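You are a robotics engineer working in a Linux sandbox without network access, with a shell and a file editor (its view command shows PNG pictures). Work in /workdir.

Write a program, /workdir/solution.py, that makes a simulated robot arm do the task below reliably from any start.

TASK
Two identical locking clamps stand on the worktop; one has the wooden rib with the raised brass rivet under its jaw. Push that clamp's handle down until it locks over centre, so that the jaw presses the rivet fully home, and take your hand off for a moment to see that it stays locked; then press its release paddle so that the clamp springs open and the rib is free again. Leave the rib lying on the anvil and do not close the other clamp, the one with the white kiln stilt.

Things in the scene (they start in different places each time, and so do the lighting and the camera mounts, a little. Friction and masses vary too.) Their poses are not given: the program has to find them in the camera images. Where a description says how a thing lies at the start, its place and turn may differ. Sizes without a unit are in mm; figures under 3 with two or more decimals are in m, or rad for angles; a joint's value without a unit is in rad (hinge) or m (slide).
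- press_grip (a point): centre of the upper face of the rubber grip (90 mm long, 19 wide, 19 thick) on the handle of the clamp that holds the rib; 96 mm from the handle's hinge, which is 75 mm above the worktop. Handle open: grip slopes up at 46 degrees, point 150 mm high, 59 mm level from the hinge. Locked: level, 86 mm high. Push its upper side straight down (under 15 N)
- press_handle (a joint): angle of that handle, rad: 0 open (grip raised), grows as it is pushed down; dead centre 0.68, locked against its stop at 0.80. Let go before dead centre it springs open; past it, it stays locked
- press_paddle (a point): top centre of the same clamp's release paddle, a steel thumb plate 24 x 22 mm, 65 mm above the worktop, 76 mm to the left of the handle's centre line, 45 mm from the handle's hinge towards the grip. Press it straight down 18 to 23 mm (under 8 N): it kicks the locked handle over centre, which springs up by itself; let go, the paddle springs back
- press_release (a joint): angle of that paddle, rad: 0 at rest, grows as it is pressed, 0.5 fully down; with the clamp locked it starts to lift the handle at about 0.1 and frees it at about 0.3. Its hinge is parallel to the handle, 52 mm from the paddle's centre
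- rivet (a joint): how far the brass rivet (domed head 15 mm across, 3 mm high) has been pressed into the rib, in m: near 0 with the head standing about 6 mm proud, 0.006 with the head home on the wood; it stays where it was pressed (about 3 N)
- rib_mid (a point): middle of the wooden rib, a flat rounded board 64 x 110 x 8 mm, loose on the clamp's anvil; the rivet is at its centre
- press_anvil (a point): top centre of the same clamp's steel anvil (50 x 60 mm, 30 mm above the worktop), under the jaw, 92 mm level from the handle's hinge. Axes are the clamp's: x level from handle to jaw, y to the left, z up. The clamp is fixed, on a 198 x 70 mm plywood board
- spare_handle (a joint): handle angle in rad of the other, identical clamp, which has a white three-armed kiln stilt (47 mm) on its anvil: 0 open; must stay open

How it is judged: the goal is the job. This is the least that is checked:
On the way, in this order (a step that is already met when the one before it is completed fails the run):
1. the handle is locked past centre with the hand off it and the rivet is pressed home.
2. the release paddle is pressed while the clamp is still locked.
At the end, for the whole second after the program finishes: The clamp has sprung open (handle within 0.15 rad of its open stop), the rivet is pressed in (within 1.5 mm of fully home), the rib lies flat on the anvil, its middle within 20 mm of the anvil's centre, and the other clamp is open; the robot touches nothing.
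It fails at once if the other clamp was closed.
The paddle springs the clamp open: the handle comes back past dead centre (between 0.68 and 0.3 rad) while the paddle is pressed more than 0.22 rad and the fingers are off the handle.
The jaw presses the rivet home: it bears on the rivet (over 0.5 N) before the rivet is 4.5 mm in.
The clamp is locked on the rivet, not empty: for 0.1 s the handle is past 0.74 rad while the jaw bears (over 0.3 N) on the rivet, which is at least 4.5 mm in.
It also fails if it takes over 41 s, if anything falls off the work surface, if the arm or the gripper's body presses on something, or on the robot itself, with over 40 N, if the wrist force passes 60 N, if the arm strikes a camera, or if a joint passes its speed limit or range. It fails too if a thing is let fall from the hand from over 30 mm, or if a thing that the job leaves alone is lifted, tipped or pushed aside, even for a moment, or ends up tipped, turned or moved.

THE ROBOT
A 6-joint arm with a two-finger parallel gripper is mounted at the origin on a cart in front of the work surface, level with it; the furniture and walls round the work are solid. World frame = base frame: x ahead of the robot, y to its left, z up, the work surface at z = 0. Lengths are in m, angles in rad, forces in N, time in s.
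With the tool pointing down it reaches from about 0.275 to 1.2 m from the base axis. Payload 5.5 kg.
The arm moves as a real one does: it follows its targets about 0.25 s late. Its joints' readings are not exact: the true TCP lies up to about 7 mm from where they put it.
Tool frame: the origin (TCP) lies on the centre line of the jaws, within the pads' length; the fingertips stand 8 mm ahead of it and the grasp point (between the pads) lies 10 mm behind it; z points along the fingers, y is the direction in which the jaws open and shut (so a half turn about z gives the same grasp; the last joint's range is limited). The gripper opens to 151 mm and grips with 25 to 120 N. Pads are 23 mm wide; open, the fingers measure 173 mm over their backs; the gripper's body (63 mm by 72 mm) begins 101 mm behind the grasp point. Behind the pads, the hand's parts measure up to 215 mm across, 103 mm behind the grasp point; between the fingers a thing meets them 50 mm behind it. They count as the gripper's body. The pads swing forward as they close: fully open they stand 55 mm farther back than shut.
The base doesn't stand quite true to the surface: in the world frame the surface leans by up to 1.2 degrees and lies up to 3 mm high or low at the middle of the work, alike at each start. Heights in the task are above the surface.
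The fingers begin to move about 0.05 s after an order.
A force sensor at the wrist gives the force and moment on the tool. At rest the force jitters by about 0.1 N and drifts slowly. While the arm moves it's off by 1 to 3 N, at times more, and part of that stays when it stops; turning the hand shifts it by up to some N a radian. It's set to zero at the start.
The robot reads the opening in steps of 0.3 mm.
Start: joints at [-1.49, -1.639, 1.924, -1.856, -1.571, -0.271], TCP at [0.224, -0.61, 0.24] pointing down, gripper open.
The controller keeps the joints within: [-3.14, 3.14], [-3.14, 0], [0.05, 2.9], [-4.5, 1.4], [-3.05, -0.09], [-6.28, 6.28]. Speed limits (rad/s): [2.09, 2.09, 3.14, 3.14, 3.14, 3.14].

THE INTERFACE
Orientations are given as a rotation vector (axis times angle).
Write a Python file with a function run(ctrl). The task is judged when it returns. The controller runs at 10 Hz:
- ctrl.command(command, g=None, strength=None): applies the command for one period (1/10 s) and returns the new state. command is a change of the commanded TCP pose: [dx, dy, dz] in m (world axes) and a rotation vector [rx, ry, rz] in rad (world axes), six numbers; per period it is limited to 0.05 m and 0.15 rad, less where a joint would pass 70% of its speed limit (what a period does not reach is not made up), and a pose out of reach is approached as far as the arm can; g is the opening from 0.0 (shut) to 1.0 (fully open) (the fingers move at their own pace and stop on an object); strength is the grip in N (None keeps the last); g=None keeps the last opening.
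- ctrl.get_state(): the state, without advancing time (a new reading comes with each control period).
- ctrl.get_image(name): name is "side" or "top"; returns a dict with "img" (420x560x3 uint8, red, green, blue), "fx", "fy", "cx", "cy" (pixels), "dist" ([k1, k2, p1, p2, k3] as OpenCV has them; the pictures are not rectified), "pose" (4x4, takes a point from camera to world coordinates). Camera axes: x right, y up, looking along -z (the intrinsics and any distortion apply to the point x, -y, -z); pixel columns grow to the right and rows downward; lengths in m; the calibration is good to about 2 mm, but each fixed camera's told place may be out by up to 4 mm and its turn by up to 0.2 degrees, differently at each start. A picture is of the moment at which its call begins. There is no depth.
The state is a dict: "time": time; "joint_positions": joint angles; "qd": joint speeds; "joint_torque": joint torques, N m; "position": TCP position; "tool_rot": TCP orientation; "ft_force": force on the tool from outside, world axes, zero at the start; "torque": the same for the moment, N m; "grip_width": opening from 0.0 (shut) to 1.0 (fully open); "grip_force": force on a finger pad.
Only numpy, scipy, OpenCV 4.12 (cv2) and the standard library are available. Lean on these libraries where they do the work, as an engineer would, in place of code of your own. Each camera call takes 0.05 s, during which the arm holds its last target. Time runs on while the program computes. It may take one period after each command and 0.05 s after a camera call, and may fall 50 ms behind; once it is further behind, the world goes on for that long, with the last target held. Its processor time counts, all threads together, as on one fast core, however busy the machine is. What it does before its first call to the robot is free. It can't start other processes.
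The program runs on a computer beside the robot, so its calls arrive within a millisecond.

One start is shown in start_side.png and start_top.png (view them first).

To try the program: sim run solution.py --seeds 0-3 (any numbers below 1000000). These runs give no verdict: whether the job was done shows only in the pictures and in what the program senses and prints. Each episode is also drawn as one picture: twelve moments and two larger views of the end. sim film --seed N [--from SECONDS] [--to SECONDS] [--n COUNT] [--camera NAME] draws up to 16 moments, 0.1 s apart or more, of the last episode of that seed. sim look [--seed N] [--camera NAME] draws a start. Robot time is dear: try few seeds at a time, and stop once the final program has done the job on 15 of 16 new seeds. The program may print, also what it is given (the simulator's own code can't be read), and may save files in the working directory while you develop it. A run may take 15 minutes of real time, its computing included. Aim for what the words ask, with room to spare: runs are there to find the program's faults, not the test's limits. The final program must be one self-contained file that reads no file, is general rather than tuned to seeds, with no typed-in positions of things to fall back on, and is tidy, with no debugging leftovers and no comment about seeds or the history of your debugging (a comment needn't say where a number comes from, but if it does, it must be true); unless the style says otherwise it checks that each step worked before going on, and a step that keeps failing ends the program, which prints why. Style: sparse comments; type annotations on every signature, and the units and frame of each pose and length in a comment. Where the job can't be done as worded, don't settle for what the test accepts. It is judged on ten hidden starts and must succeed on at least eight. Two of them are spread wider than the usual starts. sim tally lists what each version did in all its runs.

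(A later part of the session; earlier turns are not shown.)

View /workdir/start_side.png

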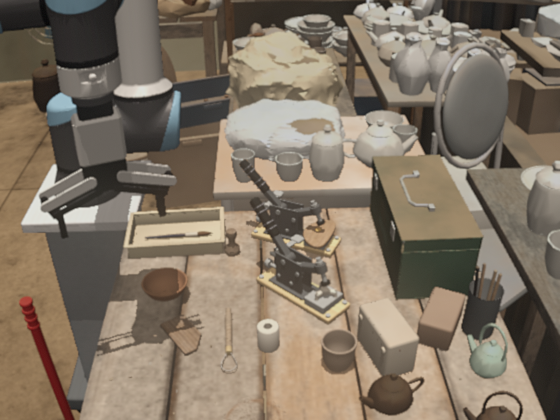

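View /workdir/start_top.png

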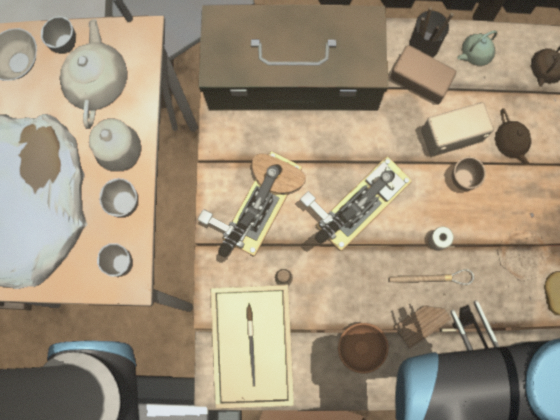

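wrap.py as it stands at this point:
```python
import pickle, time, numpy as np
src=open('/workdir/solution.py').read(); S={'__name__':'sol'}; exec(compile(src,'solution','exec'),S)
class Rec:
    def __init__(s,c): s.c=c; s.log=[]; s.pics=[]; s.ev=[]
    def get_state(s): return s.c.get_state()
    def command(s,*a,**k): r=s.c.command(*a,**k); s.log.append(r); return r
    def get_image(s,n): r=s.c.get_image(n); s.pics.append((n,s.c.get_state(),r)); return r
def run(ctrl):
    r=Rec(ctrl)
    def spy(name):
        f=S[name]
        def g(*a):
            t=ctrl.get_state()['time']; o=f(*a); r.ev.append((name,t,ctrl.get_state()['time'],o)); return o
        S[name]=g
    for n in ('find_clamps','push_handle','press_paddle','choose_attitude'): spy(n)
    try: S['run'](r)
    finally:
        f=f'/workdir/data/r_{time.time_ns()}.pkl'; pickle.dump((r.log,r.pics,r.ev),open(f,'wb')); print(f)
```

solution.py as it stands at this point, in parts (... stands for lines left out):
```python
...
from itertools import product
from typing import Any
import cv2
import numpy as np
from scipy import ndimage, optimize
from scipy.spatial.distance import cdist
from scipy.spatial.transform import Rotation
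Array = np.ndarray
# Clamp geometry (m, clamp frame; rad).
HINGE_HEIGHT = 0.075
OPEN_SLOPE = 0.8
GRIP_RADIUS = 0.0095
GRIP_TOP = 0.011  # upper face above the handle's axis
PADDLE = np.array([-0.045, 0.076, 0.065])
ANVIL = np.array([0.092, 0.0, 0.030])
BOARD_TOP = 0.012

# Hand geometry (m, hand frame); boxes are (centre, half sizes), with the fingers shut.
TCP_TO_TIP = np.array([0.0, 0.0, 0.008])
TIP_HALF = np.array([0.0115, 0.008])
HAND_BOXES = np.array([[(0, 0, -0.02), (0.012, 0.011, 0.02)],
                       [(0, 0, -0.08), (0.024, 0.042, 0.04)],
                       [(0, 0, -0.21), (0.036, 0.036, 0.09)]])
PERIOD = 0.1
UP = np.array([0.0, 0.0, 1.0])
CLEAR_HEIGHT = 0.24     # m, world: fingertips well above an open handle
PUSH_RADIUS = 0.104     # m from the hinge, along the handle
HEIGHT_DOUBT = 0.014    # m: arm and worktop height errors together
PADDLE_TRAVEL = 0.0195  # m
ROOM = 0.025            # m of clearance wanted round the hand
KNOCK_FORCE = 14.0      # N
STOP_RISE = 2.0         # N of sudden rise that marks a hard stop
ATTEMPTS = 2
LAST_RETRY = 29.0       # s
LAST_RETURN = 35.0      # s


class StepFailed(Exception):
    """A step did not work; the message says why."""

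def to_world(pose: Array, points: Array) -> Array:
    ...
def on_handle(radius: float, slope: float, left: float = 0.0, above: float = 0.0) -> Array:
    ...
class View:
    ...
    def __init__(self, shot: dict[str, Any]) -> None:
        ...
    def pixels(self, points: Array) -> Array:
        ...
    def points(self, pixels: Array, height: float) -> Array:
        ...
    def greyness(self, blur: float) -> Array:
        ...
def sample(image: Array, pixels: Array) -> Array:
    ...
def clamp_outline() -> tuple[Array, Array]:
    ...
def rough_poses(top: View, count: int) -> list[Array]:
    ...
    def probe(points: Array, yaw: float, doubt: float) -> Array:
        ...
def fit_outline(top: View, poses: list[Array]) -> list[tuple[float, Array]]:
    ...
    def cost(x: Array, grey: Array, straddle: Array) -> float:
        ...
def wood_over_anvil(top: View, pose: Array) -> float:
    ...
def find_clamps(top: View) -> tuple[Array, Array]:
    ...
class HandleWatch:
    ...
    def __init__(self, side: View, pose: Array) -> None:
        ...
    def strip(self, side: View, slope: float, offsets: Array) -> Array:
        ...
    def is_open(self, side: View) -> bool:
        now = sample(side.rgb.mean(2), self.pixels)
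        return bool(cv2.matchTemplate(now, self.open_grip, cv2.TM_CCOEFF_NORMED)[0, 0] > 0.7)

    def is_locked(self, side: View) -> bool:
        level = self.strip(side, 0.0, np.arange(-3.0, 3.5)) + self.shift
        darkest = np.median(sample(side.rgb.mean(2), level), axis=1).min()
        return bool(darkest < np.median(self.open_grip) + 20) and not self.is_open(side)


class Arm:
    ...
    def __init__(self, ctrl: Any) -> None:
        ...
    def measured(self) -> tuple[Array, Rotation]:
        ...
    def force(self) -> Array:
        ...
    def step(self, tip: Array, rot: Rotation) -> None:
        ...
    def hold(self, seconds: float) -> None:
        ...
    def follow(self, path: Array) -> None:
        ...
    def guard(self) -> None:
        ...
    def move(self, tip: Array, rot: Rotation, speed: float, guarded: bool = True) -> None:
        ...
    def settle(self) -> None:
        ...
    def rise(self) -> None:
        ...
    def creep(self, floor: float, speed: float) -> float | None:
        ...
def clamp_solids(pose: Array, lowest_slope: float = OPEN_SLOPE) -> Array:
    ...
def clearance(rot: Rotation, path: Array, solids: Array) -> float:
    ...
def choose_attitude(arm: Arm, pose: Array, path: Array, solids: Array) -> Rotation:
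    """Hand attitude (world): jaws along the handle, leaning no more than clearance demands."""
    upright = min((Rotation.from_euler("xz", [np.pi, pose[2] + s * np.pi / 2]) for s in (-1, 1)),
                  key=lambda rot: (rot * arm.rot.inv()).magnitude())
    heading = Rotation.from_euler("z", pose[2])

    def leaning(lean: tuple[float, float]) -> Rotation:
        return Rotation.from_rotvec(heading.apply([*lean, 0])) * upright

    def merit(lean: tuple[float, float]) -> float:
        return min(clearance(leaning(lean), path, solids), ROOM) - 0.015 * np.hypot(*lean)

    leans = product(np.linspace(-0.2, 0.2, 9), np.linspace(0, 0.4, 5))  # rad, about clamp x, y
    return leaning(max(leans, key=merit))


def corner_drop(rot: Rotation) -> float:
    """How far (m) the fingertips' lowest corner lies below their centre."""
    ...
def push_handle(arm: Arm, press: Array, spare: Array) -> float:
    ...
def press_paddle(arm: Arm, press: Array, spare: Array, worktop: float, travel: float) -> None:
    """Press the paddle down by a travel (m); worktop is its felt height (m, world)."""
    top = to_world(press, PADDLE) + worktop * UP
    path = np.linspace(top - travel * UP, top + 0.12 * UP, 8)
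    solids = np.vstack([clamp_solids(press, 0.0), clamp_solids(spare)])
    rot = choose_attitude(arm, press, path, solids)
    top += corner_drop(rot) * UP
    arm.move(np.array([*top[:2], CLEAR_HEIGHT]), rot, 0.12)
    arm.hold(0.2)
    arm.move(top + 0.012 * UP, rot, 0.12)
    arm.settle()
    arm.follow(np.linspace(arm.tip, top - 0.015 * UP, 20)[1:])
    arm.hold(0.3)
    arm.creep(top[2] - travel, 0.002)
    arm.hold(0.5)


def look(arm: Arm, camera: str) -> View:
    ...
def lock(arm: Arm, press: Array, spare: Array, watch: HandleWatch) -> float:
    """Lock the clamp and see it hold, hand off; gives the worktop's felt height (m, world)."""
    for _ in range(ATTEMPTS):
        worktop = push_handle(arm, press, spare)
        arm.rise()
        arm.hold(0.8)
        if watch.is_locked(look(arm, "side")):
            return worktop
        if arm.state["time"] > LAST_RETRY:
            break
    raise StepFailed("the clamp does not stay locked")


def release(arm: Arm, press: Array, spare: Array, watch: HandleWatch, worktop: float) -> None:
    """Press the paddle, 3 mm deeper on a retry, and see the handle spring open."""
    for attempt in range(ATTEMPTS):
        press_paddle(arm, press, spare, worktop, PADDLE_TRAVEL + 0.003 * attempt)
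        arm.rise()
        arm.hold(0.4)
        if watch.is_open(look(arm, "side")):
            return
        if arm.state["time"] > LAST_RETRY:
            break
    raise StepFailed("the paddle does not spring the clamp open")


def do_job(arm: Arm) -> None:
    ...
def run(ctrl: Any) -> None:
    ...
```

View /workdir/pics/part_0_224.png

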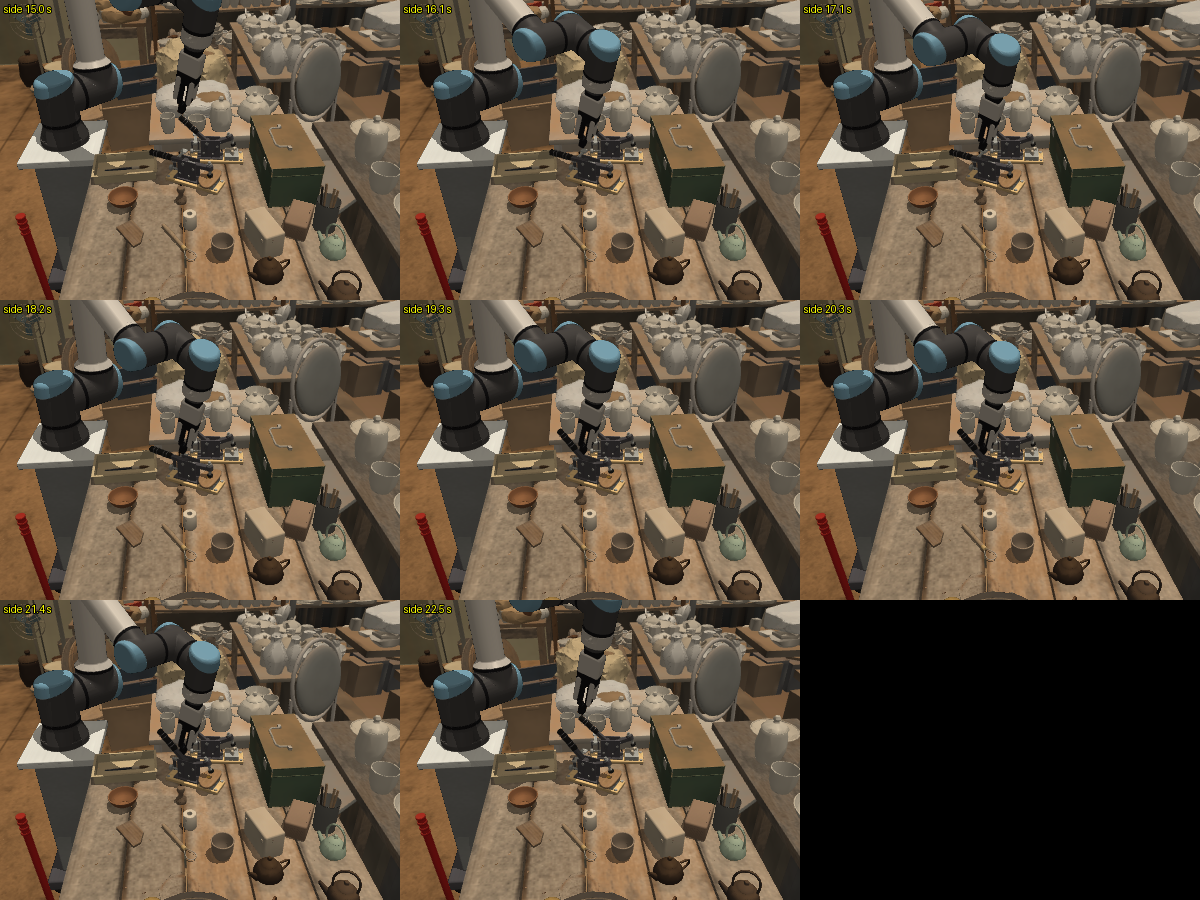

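```bash
cd /workdir; python3 - <<'E'
s=open('solution.py').read()
def rep(a,b):
    global s
    assert s.count(a)==1,a; s=s.replace(a,b)
rep("top + 0.12 * UP, 8)","top + 0.14 * UP, 9)")
rep("    top += corner_drop(rot) * UP\n","    top += corner_drop(rot) * UP\n    top[:2] += 0.01 * rot.apply(UP)[:2]  # a leaning hand touches with its edge: aim beyond\n")
rep("top - 0.015 * UP, 20)[1:])","top - 0.012 * UP, 18)[1:])")
rep("arm.creep(top[2] - travel, 0.002)","arm.creep(top[2] - travel, 0.0025)")
rep("3 mm deeper on a retry","on a retry as far as its stop")
rep("PADDLE_TRAVEL + 0.003 * attempt","PADDLE_TRAVEL + 0.007 * attempt")
rep('''            return worktop
        if arm.state["time"] > LAST_RETRY:
            break
''','''            return worktop
''')
rep("LAST_RETRY = 29.0 ","LAST_RETRY = 26.0 ")
rep("STOP_RISE = 2.0 ","STOP_RISE = 2.5 ")
rep("np.median(self.open_grip) + 20","np.median(self.open_grip) + 30")
rep("[0, 0] > 0.7)","[0, 0] > 0.65)")
rep("np.linspace(-0.2, 0.2, 9), np.linspace(0, 0.4, 5))  # rad, about clamp x, y","np.linspace(-0.2, 0.2, 9), np.linspace(0, 0.4, 5))  # rad, about clamp x, y")
rep("BOARD_TOP = 0.012\n","BOARD_TOP = 0.012\n")
open('solution.py','w').write(s)
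E
sim run wrap.py --seeds 5000-5003 > out.txt; grep -vE "drawn|pkl|printed" out.txt; python3 rep.py; sed -n 45,330p solution.py
```

```text
seed 5000: ran (27.16 s, 0.76 s of it while the program computed)
  peaks (forces smoothed over 0.04 s; joint_speed as a share of its limit): {'wrist_N': 8.74, 'joint_speed': 0.44}
    locked, and it holds with the hand off
    released: the handle is open
    done: the rib is on the anvil and the spare clamp is open
seed 5001: ran (27.15 s, 0.75 s of it while the program computed)
  peaks (forces smoothed over 0.04 s; joint_speed as a share of its limit): {'wrist_N': 7.16, 'joint_speed': 0.33}
    locked, and it holds with the hand off
    released: the handle is open
    done: the rib is on the anvil and the spare clamp is open
seed 5002: ran (28.15 s, 0.75 s of it while the program computed)
  peaks (forces smoothed over 0.04 s; joint_speed as a share of its limit): {'wrist_N': 7.72, 'joint_speed': 0.35}
    locked, and it holds with the hand off
    released: the handle is open
    done: the rib is on the anvil and the spare clamp is open
seed 5003: ran (27.17 s, 0.77 s of it while the program computed)
  peaks (forces smoothed over 0.04 s; joint_speed as a share of its limit): {'wrist_N': 8.39, 'joint_speed': 0.31}
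    locked, and it holds with the hand off
    released: the handle is open
    done: the rib is on the anvil and the spare clamp is open
4 run
seed 5000 [ 0.5 -0.4 -0.6]
  lean 0.0 push_handle 1.1 11.4 3.2 peakF 8.6 minz 97.1
  lean 0.0 press_paddle 13.2 21.5 None peakF 4.9 minz 56.9
  ncc [0.19, 0.94, 1.0] spare 1.0 dark [103, -11, 88, 103]
seed 5001 [ 0.6 -0.4 -0.2]
  lean 0.0 push_handle 1.1 11.3 3.4 peakF 6.4 minz 97.4
  lean 0.0 press_paddle 13.2 21.5 None peakF 4.6 minz 57.4
  ncc [0.25, 1.0, 1.0] spare 1.0 dark [73, 0, 72, 73]
seed 5002 [ 0.5 -0.2 -0.5]
  lean 0.0 push_handle 1.1 11.8 3.7 peakF 7.9 minz 97.7
  lean 0.0 press_paddle 13.7 22.0 None peakF 3.6 minz 57.4
  ncc [0.06, 1.0, 1.0] spare 1.0 dark [44, -12, 26, 45]
seed 5003 [ 0.5 -0.4 -0.1]
  lean 0.0 push_handle 1.1 11.4 3.1 peakF 8.6 minz 97.1
  lean 0.0 press_paddle 13.2 21.5 None peakF 5.0 minz 56.9
  ncc [-0.14, 1.0, 1.0] spare 1.0 dark [72, -3, 75, 72]
ATTEMPTS = 2
LAST_RETRY = 26.0       # s
LAST_RETURN = 35.0      # s


class StepFailed(Exception):
    """A step did not work; the message says why."""


def to_world(pose: Array, points: Array) -> Array:
    """Points (m) from the clamp frame to the world frame."""
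    return np.asarray(points) @ Rotation.from_euler("z", pose[2]).as_matrix().T + (*pose[:2], 0)


def on_handle(radius: float, slope: float, left: float = 0.0, above: float = 0.0) -> Array:
    """Point (m, clamp frame) given along, left of and above the axis of a handle at a slope (rad)."""
    c, s = np.cos(slope), np.sin(slope)
    return np.array([above * s - radius * c, left, HINGE_HEIGHT + radius * s + above * c])


class View:
    """An undistorted picture and its projection from the world frame (m) to pixels."""

    def __init__(self, shot: dict[str, Any]) -> None:
        k = np.array([[shot["fx"], 0, shot["cx"]], [0, shot["fy"], shot["cy"]], [0, 0, 1]])
        self.rgb = cv2.undistort(shot["img"], k, np.asarray(shot["dist"])).astype(np.float32)
        self.matrix = k @ np.diag([1, -1, -1]) @ np.linalg.inv(shot["pose"])[:3]

    def pixels(self, points: Array) -> Array:
        """Pixels (column, row) of points (m, world)."""
        flat = cv2.perspectiveTransform(points.reshape(-1, 1, 3), self.matrix)
        return flat.reshape(*points.shape[:-1], 2)

    def points(self, pixels: Array, height: float) -> Array:
        """Where the rays of pixels meet the level plane at a height: (x, y) in m, world."""
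        m = self.matrix
        plane = np.c_[m[:, :2], m[:, 2] * height + m[:, 3]]
        return cv2.perspectiveTransform(pixels.reshape(-1, 1, 2), np.linalg.inv(plane))[:, 0]

    def greyness(self, blur: float) -> Array:
        """Blue against red, blurred by some pixels: high on steel, low on wood, lit or shaded."""
        ratio = np.log((self.rgb[..., 2] + 20) / (self.rgb[..., 0] + 20))
        return cv2.GaussianBlur(ratio, (0, 0), blur)


def sample(image: Array, pixels: Array) -> Array:
    """The image's values at a 2-D array of pixels."""
    return cv2.remap(image, pixels.astype(np.float32), None, cv2.INTER_LINEAR,
                     borderMode=cv2.BORDER_REPLICATE)


def clamp_outline() -> tuple[Array, Array]:
    """An open clamp's edges from above: points (m, clamp frame), normals to the browner side."""
    px, py, pz = PADDLE
    edges = [((px - 0.009, py + 0.011, pz), (px + 0.009, py + 0.011, pz), (0, 1, 0)),
             ((-0.035, -0.023, BOARD_TOP), (-0.035, -0.015, BOARD_TOP), (-1, 0, 0))]
    for s in (-1, 1):
        along, across = (s, 0, 0), (0, s, 0)
        edges += [  # paddle, its lever, grip, jaw arm, base plate (front, side), board
            ((px + s * 0.012, py - 0.008, pz), (px + s * 0.012, py + 0.008, pz), along),
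            ((px + s * 0.006, 0.040, 0.061), (px + s * 0.006, 0.060, 0.061), along),
            (on_handle(0.115, OPEN_SLOPE, s * 0.01), on_handle(0.135, OPEN_SLOPE, s * 0.01), across),
            ((0.060, s * 0.0095, 0.085), (0.075, s * 0.0095, 0.09), across),
            ((0.060, s * 0.016, BOARD_TOP), (0.060, s * 0.023, BOARD_TOP), (1, 0, 0)),
            ((-0.02, s * 0.025, BOARD_TOP), (0.055, s * 0.025, BOARD_TOP), across),
            ((-0.02, s * 0.035, BOARD_TOP), (0.060, s * 0.035, BOARD_TOP), (0, -s, 0))]
    starts, ends, normals = (np.array(column) for column in zip(*edges))
    count = 6
    return np.linspace(starts, ends, count, axis=1).reshape(-1, 3), normals.repeat(count, axis=0)


def rough_poses(top: View, count: int) -> list[Array]:
    """Likely clamp poses (m, rad, world): a grey spine and paddle with wood round them."""
    # Probe points (m, clamp frame).
    spine = np.array([on_handle(r, OPEN_SLOPE) for r in (0.05, 0.09, 0.13)]
                     + [*product((-0.02, 0.015, 0.05), (-0.017, 0.017), [BOARD_TOP])]
                     + [(0.065, 0, 0.09), (0.085, 0, 0.09)])
    flank = np.array([(x, 0.034, BOARD_TOP) for x in np.linspace(-0.015, 0.06, 5)])
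    paddle = PADDLE + [(0.004, 0, 0), (-0.004, 0, 0), (0, -0.015, -0.004), (0, -0.03, -0.004)]
    beside = PADDLE + [*product((-0.022, 0.022), (-0.025, 0), [0]), (0, 0.024, 0)]
    grey = top.greyness(1.2)
    rows, columns = np.nonzero(grey[::3, ::3] > np.percentile(grey, 65))
    places = top.points(3.0 * np.c_[columns, rows], HINGE_HEIGHT)
    origins = np.c_[places, np.zeros(len(places))][:, None]

    def probe(points: Array, yaw: float, doubt: float) -> Array:
        values = sample(grey, top.pixels(origins + to_world(np.array([0, 0, yaw]), points)))
        return values.mean(1) + doubt * values.std(1)

    yaws = np.radians(np.arange(-180, 180, 4))
    scores = []
    for yaw in yaws:
        body = probe(spine, yaw, -0.5)
        contrasts = [body - probe(flank, yaw, 0.5), body - probe(flank * (1, -1, 1), yaw, 0.5),
                     probe(paddle, yaw, -0.5) - probe(beside, yaw, 0)]
        scores.append(np.clip(contrasts, 0.01, None).prod(0))
    best_yaw, score = yaws[np.argmax(scores, 0)], np.max(scores, 0)
    poses = []
    for _ in range(count):
        i = score.argmax()
        poses.append(np.array([*places[i], best_yaw[i]]))
        score[np.linalg.norm(places - places[i], axis=1) < 0.015] = -1
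    return poses


def fit_outline(top: View, poses: list[Array]) -> list[tuple[float, Array]]:
    """Refine poses (m, rad, world) on the edges; gives (match from 0 to 1, pose), best first."""
    points, normals = clamp_outline()
    unit = np.array([0.001, 0.001, 0.01])

    def cost(x: Array, grey: Array, straddle: Array) -> float:
        steel, wood = sample(grey, top.pixels(to_world(x * unit, straddle)))
        return float(np.mean(np.tanh((wood - steel) / 0.15)))

    fits = [(0.0, pose) for pose in poses]
    for blur, reach in ((1.8, 0.004), (0.7, 0.002)):  # pixels, m
        args = (top.greyness(blur), np.stack([points - reach * normals, points + reach * normals]))
        for i, (_, pose) in enumerate(fits):
            simplex = pose / unit + 3 * np.eye(4, 3)
            result = optimize.minimize(cost, simplex[-1], args, "Nelder-Mead", options={
                "initial_simplex": simplex, "xatol": 0.1, "fatol": 0.001})
            fits[i] = (-result.fun, result.x * unit)
    return sorted(fits, key=lambda fit: -fit[0])


def wood_over_anvil(top: View, pose: Array) -> float:
    """Brownness beside the jaw: near 0 for the bare steel, higher for the rib."""
    points = ANVIL + [*product((-0.012, 0, 0.012), (-0.025, -0.02, 0.02, 0.025), [0.004])]
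    return -float(np.median(sample(top.greyness(0.7), top.pixels(to_world(pose, points))[None])))


def find_clamps(top: View) -> tuple[Array, Array]:
    """Poses (m, rad, world) of the clamp with the rib and of the spare one."""
    fits = fit_outline(top, rough_poses(top, 12))
    board = np.array([(x, 0, 0) for x in np.linspace(-0.05, 0.12, 9)])  # m, clamp frame
    others = [fit for fit in fits
              if cdist(to_world(fit[1], board), to_world(fits[0][1], board)).min() > 0.06]
    if not others or others[0][0] < 0.3:
        raise StepFailed("two clamps are not to be seen")
    spare, press = sorted((fits[0][1], others[0][1]), key=lambda p: wood_over_anvil(top, p))
    if wood_over_anvil(top, press) - wood_over_anvil(top, spare) < 0.1:
        raise StepFailed("cannot tell which clamp holds the rib")
    return press, spare


class HandleWatch:
    """Tells a handle's state in the side view, by comparison with a view of it open."""

    def __init__(self, side: View, pose: Array) -> None:
        self.pose = pose  # m, rad, world
        grey = side.rgb.mean(2)
        # The two cameras disagree by a few pixels: slide the strip across onto the black grip.
        across = self.strip(side, OPEN_SLOPE, np.array([1.0, 0.0]))
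        shifts = np.arange(-12, 12.5, 0.5)
        profile = np.median(sample(grey, self.strip(side, OPEN_SLOPE, shifts)), axis=1)
        shift = shifts[ndimage.uniform_filter1d(profile, 19, mode="nearest").argmin()]
        self.shift = shift * (across[0, 0] - across[1, 0])  # pixels
        self.pixels = self.strip(side, OPEN_SLOPE, np.arange(-3.0, 3.5)) + self.shift
        self.open_grip = sample(grey, self.pixels)

    def strip(self, side: View, slope: float, offsets: Array) -> Array:
        """Pixel lines along the grip at a slope (rad), at offsets (pixels) across it."""
        axis = [on_handle(r, slope) for r in np.linspace(0.07, 0.135, 30)]
        line = side.pixels(to_world(self.pose, axis))
        du, dv = (line[-1] - line[0]) / np.linalg.norm(line[-1] - line[0])
        return line + offsets[:, None, None] * (-dv, du)

    def is_open(self, side: View) -> bool:
        now = sample(side.rgb.mean(2), self.pixels)
        return bool(cv2.matchTemplate(now, self.open_grip, cv2.TM_CCOEFF_NORMED)[0, 0] > 0.65)

    def is_locked(self, side: View) -> bool:
        level = self.strip(side, 0.0, np.arange(-3.0, 3.5)) + self.shift
        darkest = np.median(sample(side.rgb.mean(2), level), axis=1).min()
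        return bool(darkest < np.median(self.open_grip) + 30) and not self.is_open(side)


class Arm:
    """Moves the shut fingertips; tip (m) and rot are their commanded pose in the world frame."""

    def __init__(self, ctrl: Any) -> None:
        self.ctrl = ctrl
        self.state = ctrl.get_state()
        self.tip, self.rot = self.measured()
        self.force_zero = np.zeros(3)

    def measured(self) -> tuple[Array, Rotation]:
        """The fingertips' pose (m, world) by the joints' readings."""
        rot = Rotation.from_rotvec(self.state["tool_rot"])
        return self.state["position"] + rot.apply(TCP_TO_TIP), rot

    def force(self) -> Array:
        """Force on the tool (N, world) since it last rested in the air."""
        return self.state["ft_force"] - self.force_zero

    def step(self, tip: Array, rot: Rotation) -> None:
        """Command a fingertip pose (m, world) for one period."""
        shift = tip - rot.apply(TCP_TO_TIP) - self.tip + self.rot.apply(TCP_TO_TIP)
        turn = (rot * self.rot.inv()).as_rotvec()
        self.state = self.ctrl.command(np.r_[shift, turn], g=0.0, strength=60)
        self.tip, self.rot = tip, rot

    def hold(self, seconds: float) -> None:
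        for _ in range(round(seconds / PERIOD)):
            self.step(self.tip, self.rot)

    def follow(self, path: Array) -> None:
        """Pass through fingertip places (m, world), one a period; a hard contact is a failure."""
        for tip in path:
            self.step(tip, self.rot)
            self.guard()

    def guard(self) -> None:
        if np.linalg.norm(self.force()) > KNOCK_FORCE:
            self.step(self.measured()[0] + 0.003 * UP, self.rot)
            raise StepFailed("the hand met an obstacle")

    def move(self, tip: Array, rot: Rotation, speed: float, guarded: bool = True) -> None:
        """Move straight to a fingertip pose (m, world) at a mean speed (m/s)."""
        tip0, rot0 = self.tip, self.rot
        turn = (rot * rot0.inv()).as_rotvec()
        seconds = max(np.linalg.norm(tip - tip0) / speed, np.linalg.norm(turn) / 0.7, 0.4)
        for phase in np.linspace(0, np.pi, int(np.ceil(seconds / PERIOD)) + 1)[1:]:
            share = (1 - np.cos(phase)) / 2
            self.step(tip0 + share * (tip - tip0), Rotation.from_rotvec(share * turn) * rot0)
            if guarded:
                self.guard()

    def settle(self) -> None:
        """Wait in the air until the target is reached, then zero the force."""
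        for _ in range(15):
            self.hold(PERIOD)
            if np.linalg.norm(self.measured()[0] - self.tip) < 0.001:
                self.force_zero = np.array(self.state["ft_force"])
                return
        raise StepFailed("the arm did not reach its target")

    def rise(self) -> None:
        self.move(np.array([*self.tip[:2], max(self.tip[2], CLEAR_HEIGHT)]), self.rot, 0.15, False)

    def creep(self, floor: float, speed: float) -> float | None:
        """Sink at a speed (m/s) to a height (m, world); gives the height of a stop, if met."""
        forces = [self.force()[2]]
        while self.tip[2] > floor:
            self.follow([self.tip - speed * PERIOD * UP])
            if self.force()[2] > np.median(forces[-6:]) + STOP_RISE:
                height = self.measured()[0][2]
                self.step(np.array([*self.tip[:2], height + 0.002]), self.rot)
                return height
            forces.append(self.force()[2])
        return None


def clamp_solids(pose: Array, lowest_slope: float = OPEN_SLOPE) -> Array:
    """Centres (m, world) of grip-thick balls covering a clamp's top and its handle's sweep."""
    handle = [on_handle(r, slope) for r in np.linspace(0, 0.137, 15)
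              for slope in np.arange(lowest_slope, OPEN_SLOPE + 0.01, 0.2)]
    body = [*product(np.linspace(-0.02, 0.04, 4), (-0.008, 0.008), (0.05, 0.075))]
    jaw = [(0.06, 0, 0.085), (0.085, 0, 0.085), (0.08, 0, 0.105)]
    return to_world(pose, handle + body + jaw)


def clearance(rot: Rotation, path: Array, solids: Array) -> float:
    """Least gap (m) between the hand along a fingertip path and the solids (both m, world)."""
    local = rot.inv().apply((solids[None] - path[:, None]).reshape(-1, 3))
    outside = np.abs(local[:, None] - HAND_BOXES[:, 0]) - HAND_BOXES[:, 1]
    return float(np.linalg.norm(outside.clip(0), axis=2).min()) - GRIP_RADIUS


def choose_attitude(arm: Arm, pose: Array, path: Array, solids: Array) -> Rotation:
    """Hand attitude (world): jaws along the handle, leaning no more than clearance demands."""
    upright = min((Rotation.from_euler("xz", [np.pi, pose[2] + s * np.pi / 2]) for s in (-1, 1)),
                  key=lambda rot: (rot * arm.rot.inv()).magnitude())
    heading = Rotation.from_euler("z", pose[2])

    def leaning(lean: tuple[float, float]) -> Rotation:
        return Rotation.from_rotvec(heading.apply([*lean, 0])) * upright

    def merit(lean: tuple[float, float]) -> float:
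        return min(clearance(leaning(lean), path, solids), ROOM) - 0.015 * np.hypot(*lean)

    leans = product(np.linspace(-0.2, 0.2, 9), np.linspace(0, 0.4, 5))  # rad, about clamp x, y
    return leaning(max(leans, key=merit))


def corner_drop(rot: Rotation) -> float:
```

```bash
cd /workdir; cp pics/rep0.png pics/repA.png; sim run wrap.py --seeds 5004-5007 > out.txt; grep -vE "drawn|pkl|printed" out.txt; python3 rep.py; python3 -c "
import cv2,numpy as np
cv2.imwrite('pics/m.png',cv2.resize(np.hstack([cv2.imread('pics/repA.png'),cv2.imread('pics/rep0.png')]),None,fx=.68,fy=.68,interpolation=cv2.INTER_AREA))"
```

View /workdir/pics/m.png

```text
seed 5004: ran (26.4 s, 0.8 s of it while the program computed)
  peaks (forces smoothed over 0.04 s; joint_speed as a share of its limit): {'wrist_N': 6.74, 'joint_speed': 0.36}
    locked, and it holds with the hand off
    released: the handle is open
    done: the rib is on the anvil and the spare clamp is open
seed 5005: ran (26.52 s, 0.82 s of it while the program computed)
  peaks (forces smoothed over 0.04 s; joint_speed as a share of its limit): {'wrist_N': 7.3, 'joint_speed': 0.37}
    locked, and it holds with the hand off
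    released: the handle is open
    done: the rib is on the anvil and the spare clamp is open
seed 5006: ran (27.91 s, 0.81 s of it while the program computed)
  peaks (forces smoothed over 0.04 s; joint_speed as a share of its limit): {'wrist_N': 9.85, 'joint_speed': 0.33}
    locked, and it holds with the hand off
    released: the handle is open
    done: the rib is on the anvil and the spare clamp is open
seed 5007: ran (26.42 s, 0.82 s of it while the program computed)
  peaks (forces smoothed over 0.04 s; joint_speed as a share of its limit): {'wrist_N': 8.2, 'joint_speed': 0.38}
    locked, and it holds with the hand off
    released: the handle is open
    done: the rib is on the anvil and the spare clamp is open
4 run
seed 5004 [ 0.4 -0.5 -0.2]
  lean 0.0 push_handle 1.1 11.2 2.2 peakF 6.7 minz 96.2
  lean 0.0 press_paddle 13.1 21.4 None peakF 4.4 minz 56.0
  ncc [0.09, 1.0, 1.0] spare 1.0 dark [56, 1, 56, 56]
seed 5005 [ 0.5 -0.5 -0.2]
  lean 0.0 push_handle 1.1 11.2 2.5 peakF 7.5 minz 96.5
  lean 0.0 press_paddle 13.1 21.4 None peakF 4.5 minz 56.5
  ncc [-0.06, 0.99, 1.0] spare 1.0 dark [96, 4, 97, 97]
seed 5006 [ 0.5 -0.3 -0.3]
  lean 0.0 push_handle 1.1 11.7 3.5 peakF 9.4 minz 97.5
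  lean 0.0 press_paddle 13.6 21.9 None peakF 4.5 minz 57.3
  ncc [0.09, 1.0, 1.0] spare 1.0 dark [52, -9, 53, 52]
seed 5007 [ 0.4 -0.5 -0.2]
  lean 0.0 push_handle 1.1 11.2 2.2 peakF 7.8 minz 96.2
  lean 0.0 press_paddle 13.1 21.4 None peakF 3.4 minz 56.0
  ncc [-0.14, 1.0, 1.0] spare 1.0 dark [97, -6, 99, 97]
```

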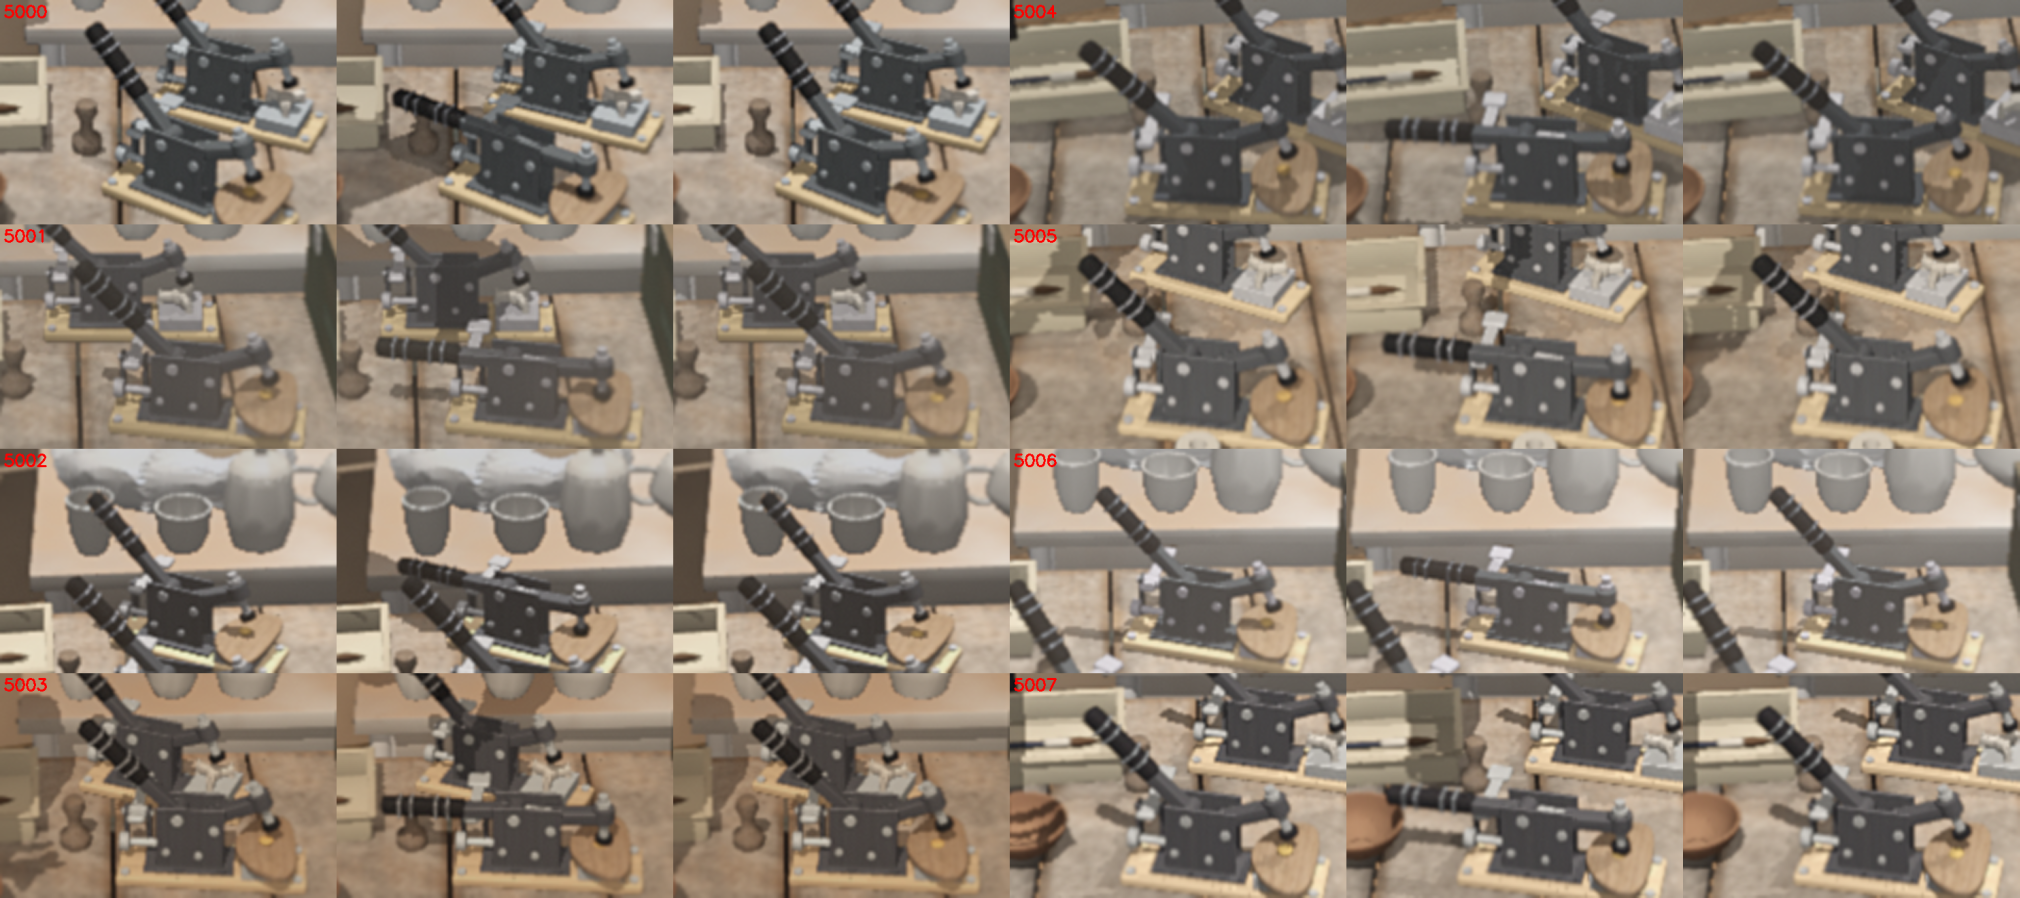

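```bash
cd /workdir; sim run solution.py --seeds 5008-5015 | tee out2.txt; sim tally; python3 - <<'E'
import pickle,cv2,numpy as np
for s in range(5000,5008):
    log,pics,ev=pickle.load(open(f'data/run{s}.pkl','rb')); t=[x[2]['img'].astype(np.float32) for x in pics if x[0]=='top']
    d=np.abs(cv2.GaussianBlur(t[0]-t[-1],(0,0),1)).max(2); globals().setdefault('o',[]).append(np.clip(d*5,0,255))
cv2.imwrite('pics/m.png',np.vstack([np.hstack(o[:4]),np.hstack(o[4:])])[::1,::1])
E
```

View /workdir/pics/m.png

```text
seed 5008: ran (28.05 s, 0.65 s of it while the program computed)
  peaks (forces smoothed over 0.04 s; joint_speed as a share of its limit): {'wrist_N': 9.67, 'joint_speed': 0.28}
  printed:
    locked, and it holds with the hand off
    released: the handle is open
    done: the rib is on the anvil and the spare clamp is open
seed 5009: ran (26.4 s, 0.7 s of it while the program computed)
  peaks (forces smoothed over 0.04 s; joint_speed as a share of its limit): {'wrist_N': 10.72, 'joint_speed': 0.44}
  printed:
    locked, and it holds with the hand off
    released: the handle is open
    done: the rib is on the anvil and the spare clamp is open
seed 5010: ran (27.94 s, 0.74 s of it while the program computed)
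  peaks (forces smoothed over 0.04 s; joint_speed as a share of its limit): {'wrist_N': 9.9, 'joint_speed': 0.37}
  printed:
    locked, and it holds with the hand off
    released: the handle is open
    done: the rib is on the anvil and the spare clamp is open
seed 5011: ran (27.92 s, 0.62 s of it while the program computed)
  peaks (forces smoothed over 0.04 s; joint_speed as a share of its limit): {'wrist_N': 8.27, 'joint_speed': 0.35}
  printed:
    locked, and it holds with the hand off
    released: the handle is open
    done: the rib is on the anvil and the spare clamp is open
seed 5012: ran (28.11 s, 0.71 s of it while the program computed)
  peaks (forces smoothed over 0.04 s; joint_speed as a share of its limit): {'wrist_N': 7.83, 'joint_speed': 0.31}
  printed:
    locked, and it holds with the hand off
    released: the handle is open
    done: the rib is on the anvil and the spare clamp is open
seed 5013: ran (27.54 s, 0.64 s of it while the program computed)
  peaks (forces smoothed over 0.04 s; joint_speed as a share of its limit): {'wrist_N': 7.11, 'joint_speed': 0.37}
  printed:
    locked, and it holds with the hand off
    released: the handle is open
    done: the rib is on the anvil and the spare clamp is open
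seed 5014: ran (27.72 s, 0.72 s of it while the program computed)
  peaks (forces smoothed over 0.04 s; joint_speed as a share of its limit): {'wrist_N': 7.32, 'joint_speed': 0.39}
  printed:
    locked, and it holds with the hand off
    released: the handle is open
    done: the rib is on the anvil and the spare clamp is open
seed 5015: ran (26.68 s, 0.68 s of it while the program computed)
  peaks (forces smoothed over 0.04 s; joint_speed as a share of its limit): {'wrist_N': 10.32, 'joint_speed': 0.38}
  printed:
    locked, and it holds with the hand off
    released: the handle is open
    done: the rib is on the anvil and the spare clamp is open
seed 5008 drawn, picture: /workdir/pics/film_39_5008.png
seed 5009 drawn, picture: /workdir/pics/film_39_5009.png
seed 5010 drawn, picture: /workdir/pics/film_39_5010.png
seed 5011 drawn, picture: /workdir/pics/film_39_5011.png
seed 5012 drawn, picture: /workdir/pics/film_39_5012.png
seed 5013 drawn, picture: /workdir/pics/film_39_5013.png
seed 5014 drawn, picture: /workdir/pics/film_39_5014.png
seed 5015 drawn, picture: /workdir/pics/film_39_5015.png
8 run
version 1, grab.py: 2 runs, on seeds 0-1; peak wrist force 0 N, highest fall 0 mm, largest shift of a thing to be left alone 0 mm
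version 2, grab.py: 14 runs, on seeds 2-15; peak wrist force 0 N, highest fall 0 mm, largest shift of a thing to be left alone 0 mm
version 3, ex1.py: 1 runs, on seeds 0; peak wrist force 1 N, highest fall 0 mm, largest shift of a thing to be left alone 0 mm
version 4, ex1.py: 1 runs, on seeds 0; peak wrist force 61 N, highest fall 0 mm, largest shift of a thing to be left alone 0 mm
version 5, ex1.py: 1 runs, on seeds 0; peak wrist force 19 N, highest fall 0 mm, largest shift of a thing to be left alone 0 mm
version 6, wrap.py: 12 runs, on seeds 1,9,158,224,5000-5007; peak wrist force 10 N, highest fall 0 mm, largest shift of a thing to be left alone 0 mm
version 7, solution.py as it stands: 8 runs, on seeds 5008-5015; peak wrist force 11 N, highest fall 0 mm, largest shift of a thing to be left alone 0 mm
[ WARN:0@0.313] global loadsave.cpp:1063 imwrite_ Unsupported depth image for selected encoder is fallbacked to CV_8U.
```

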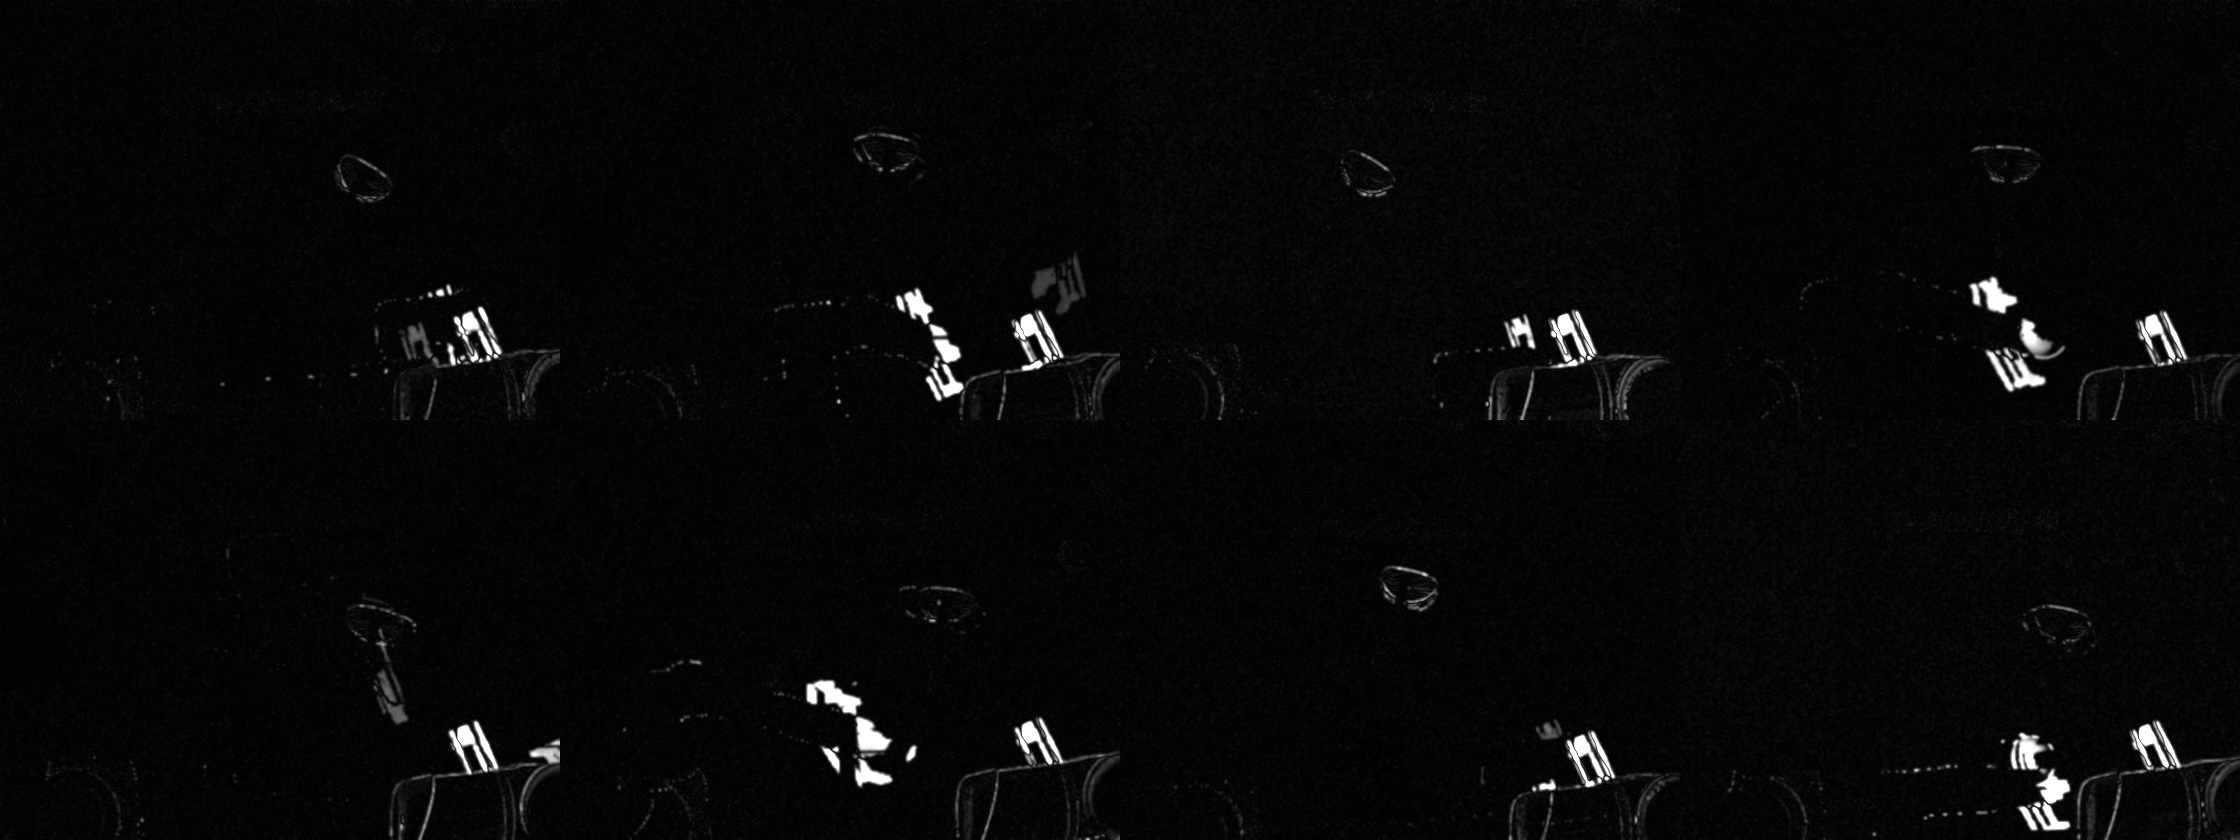

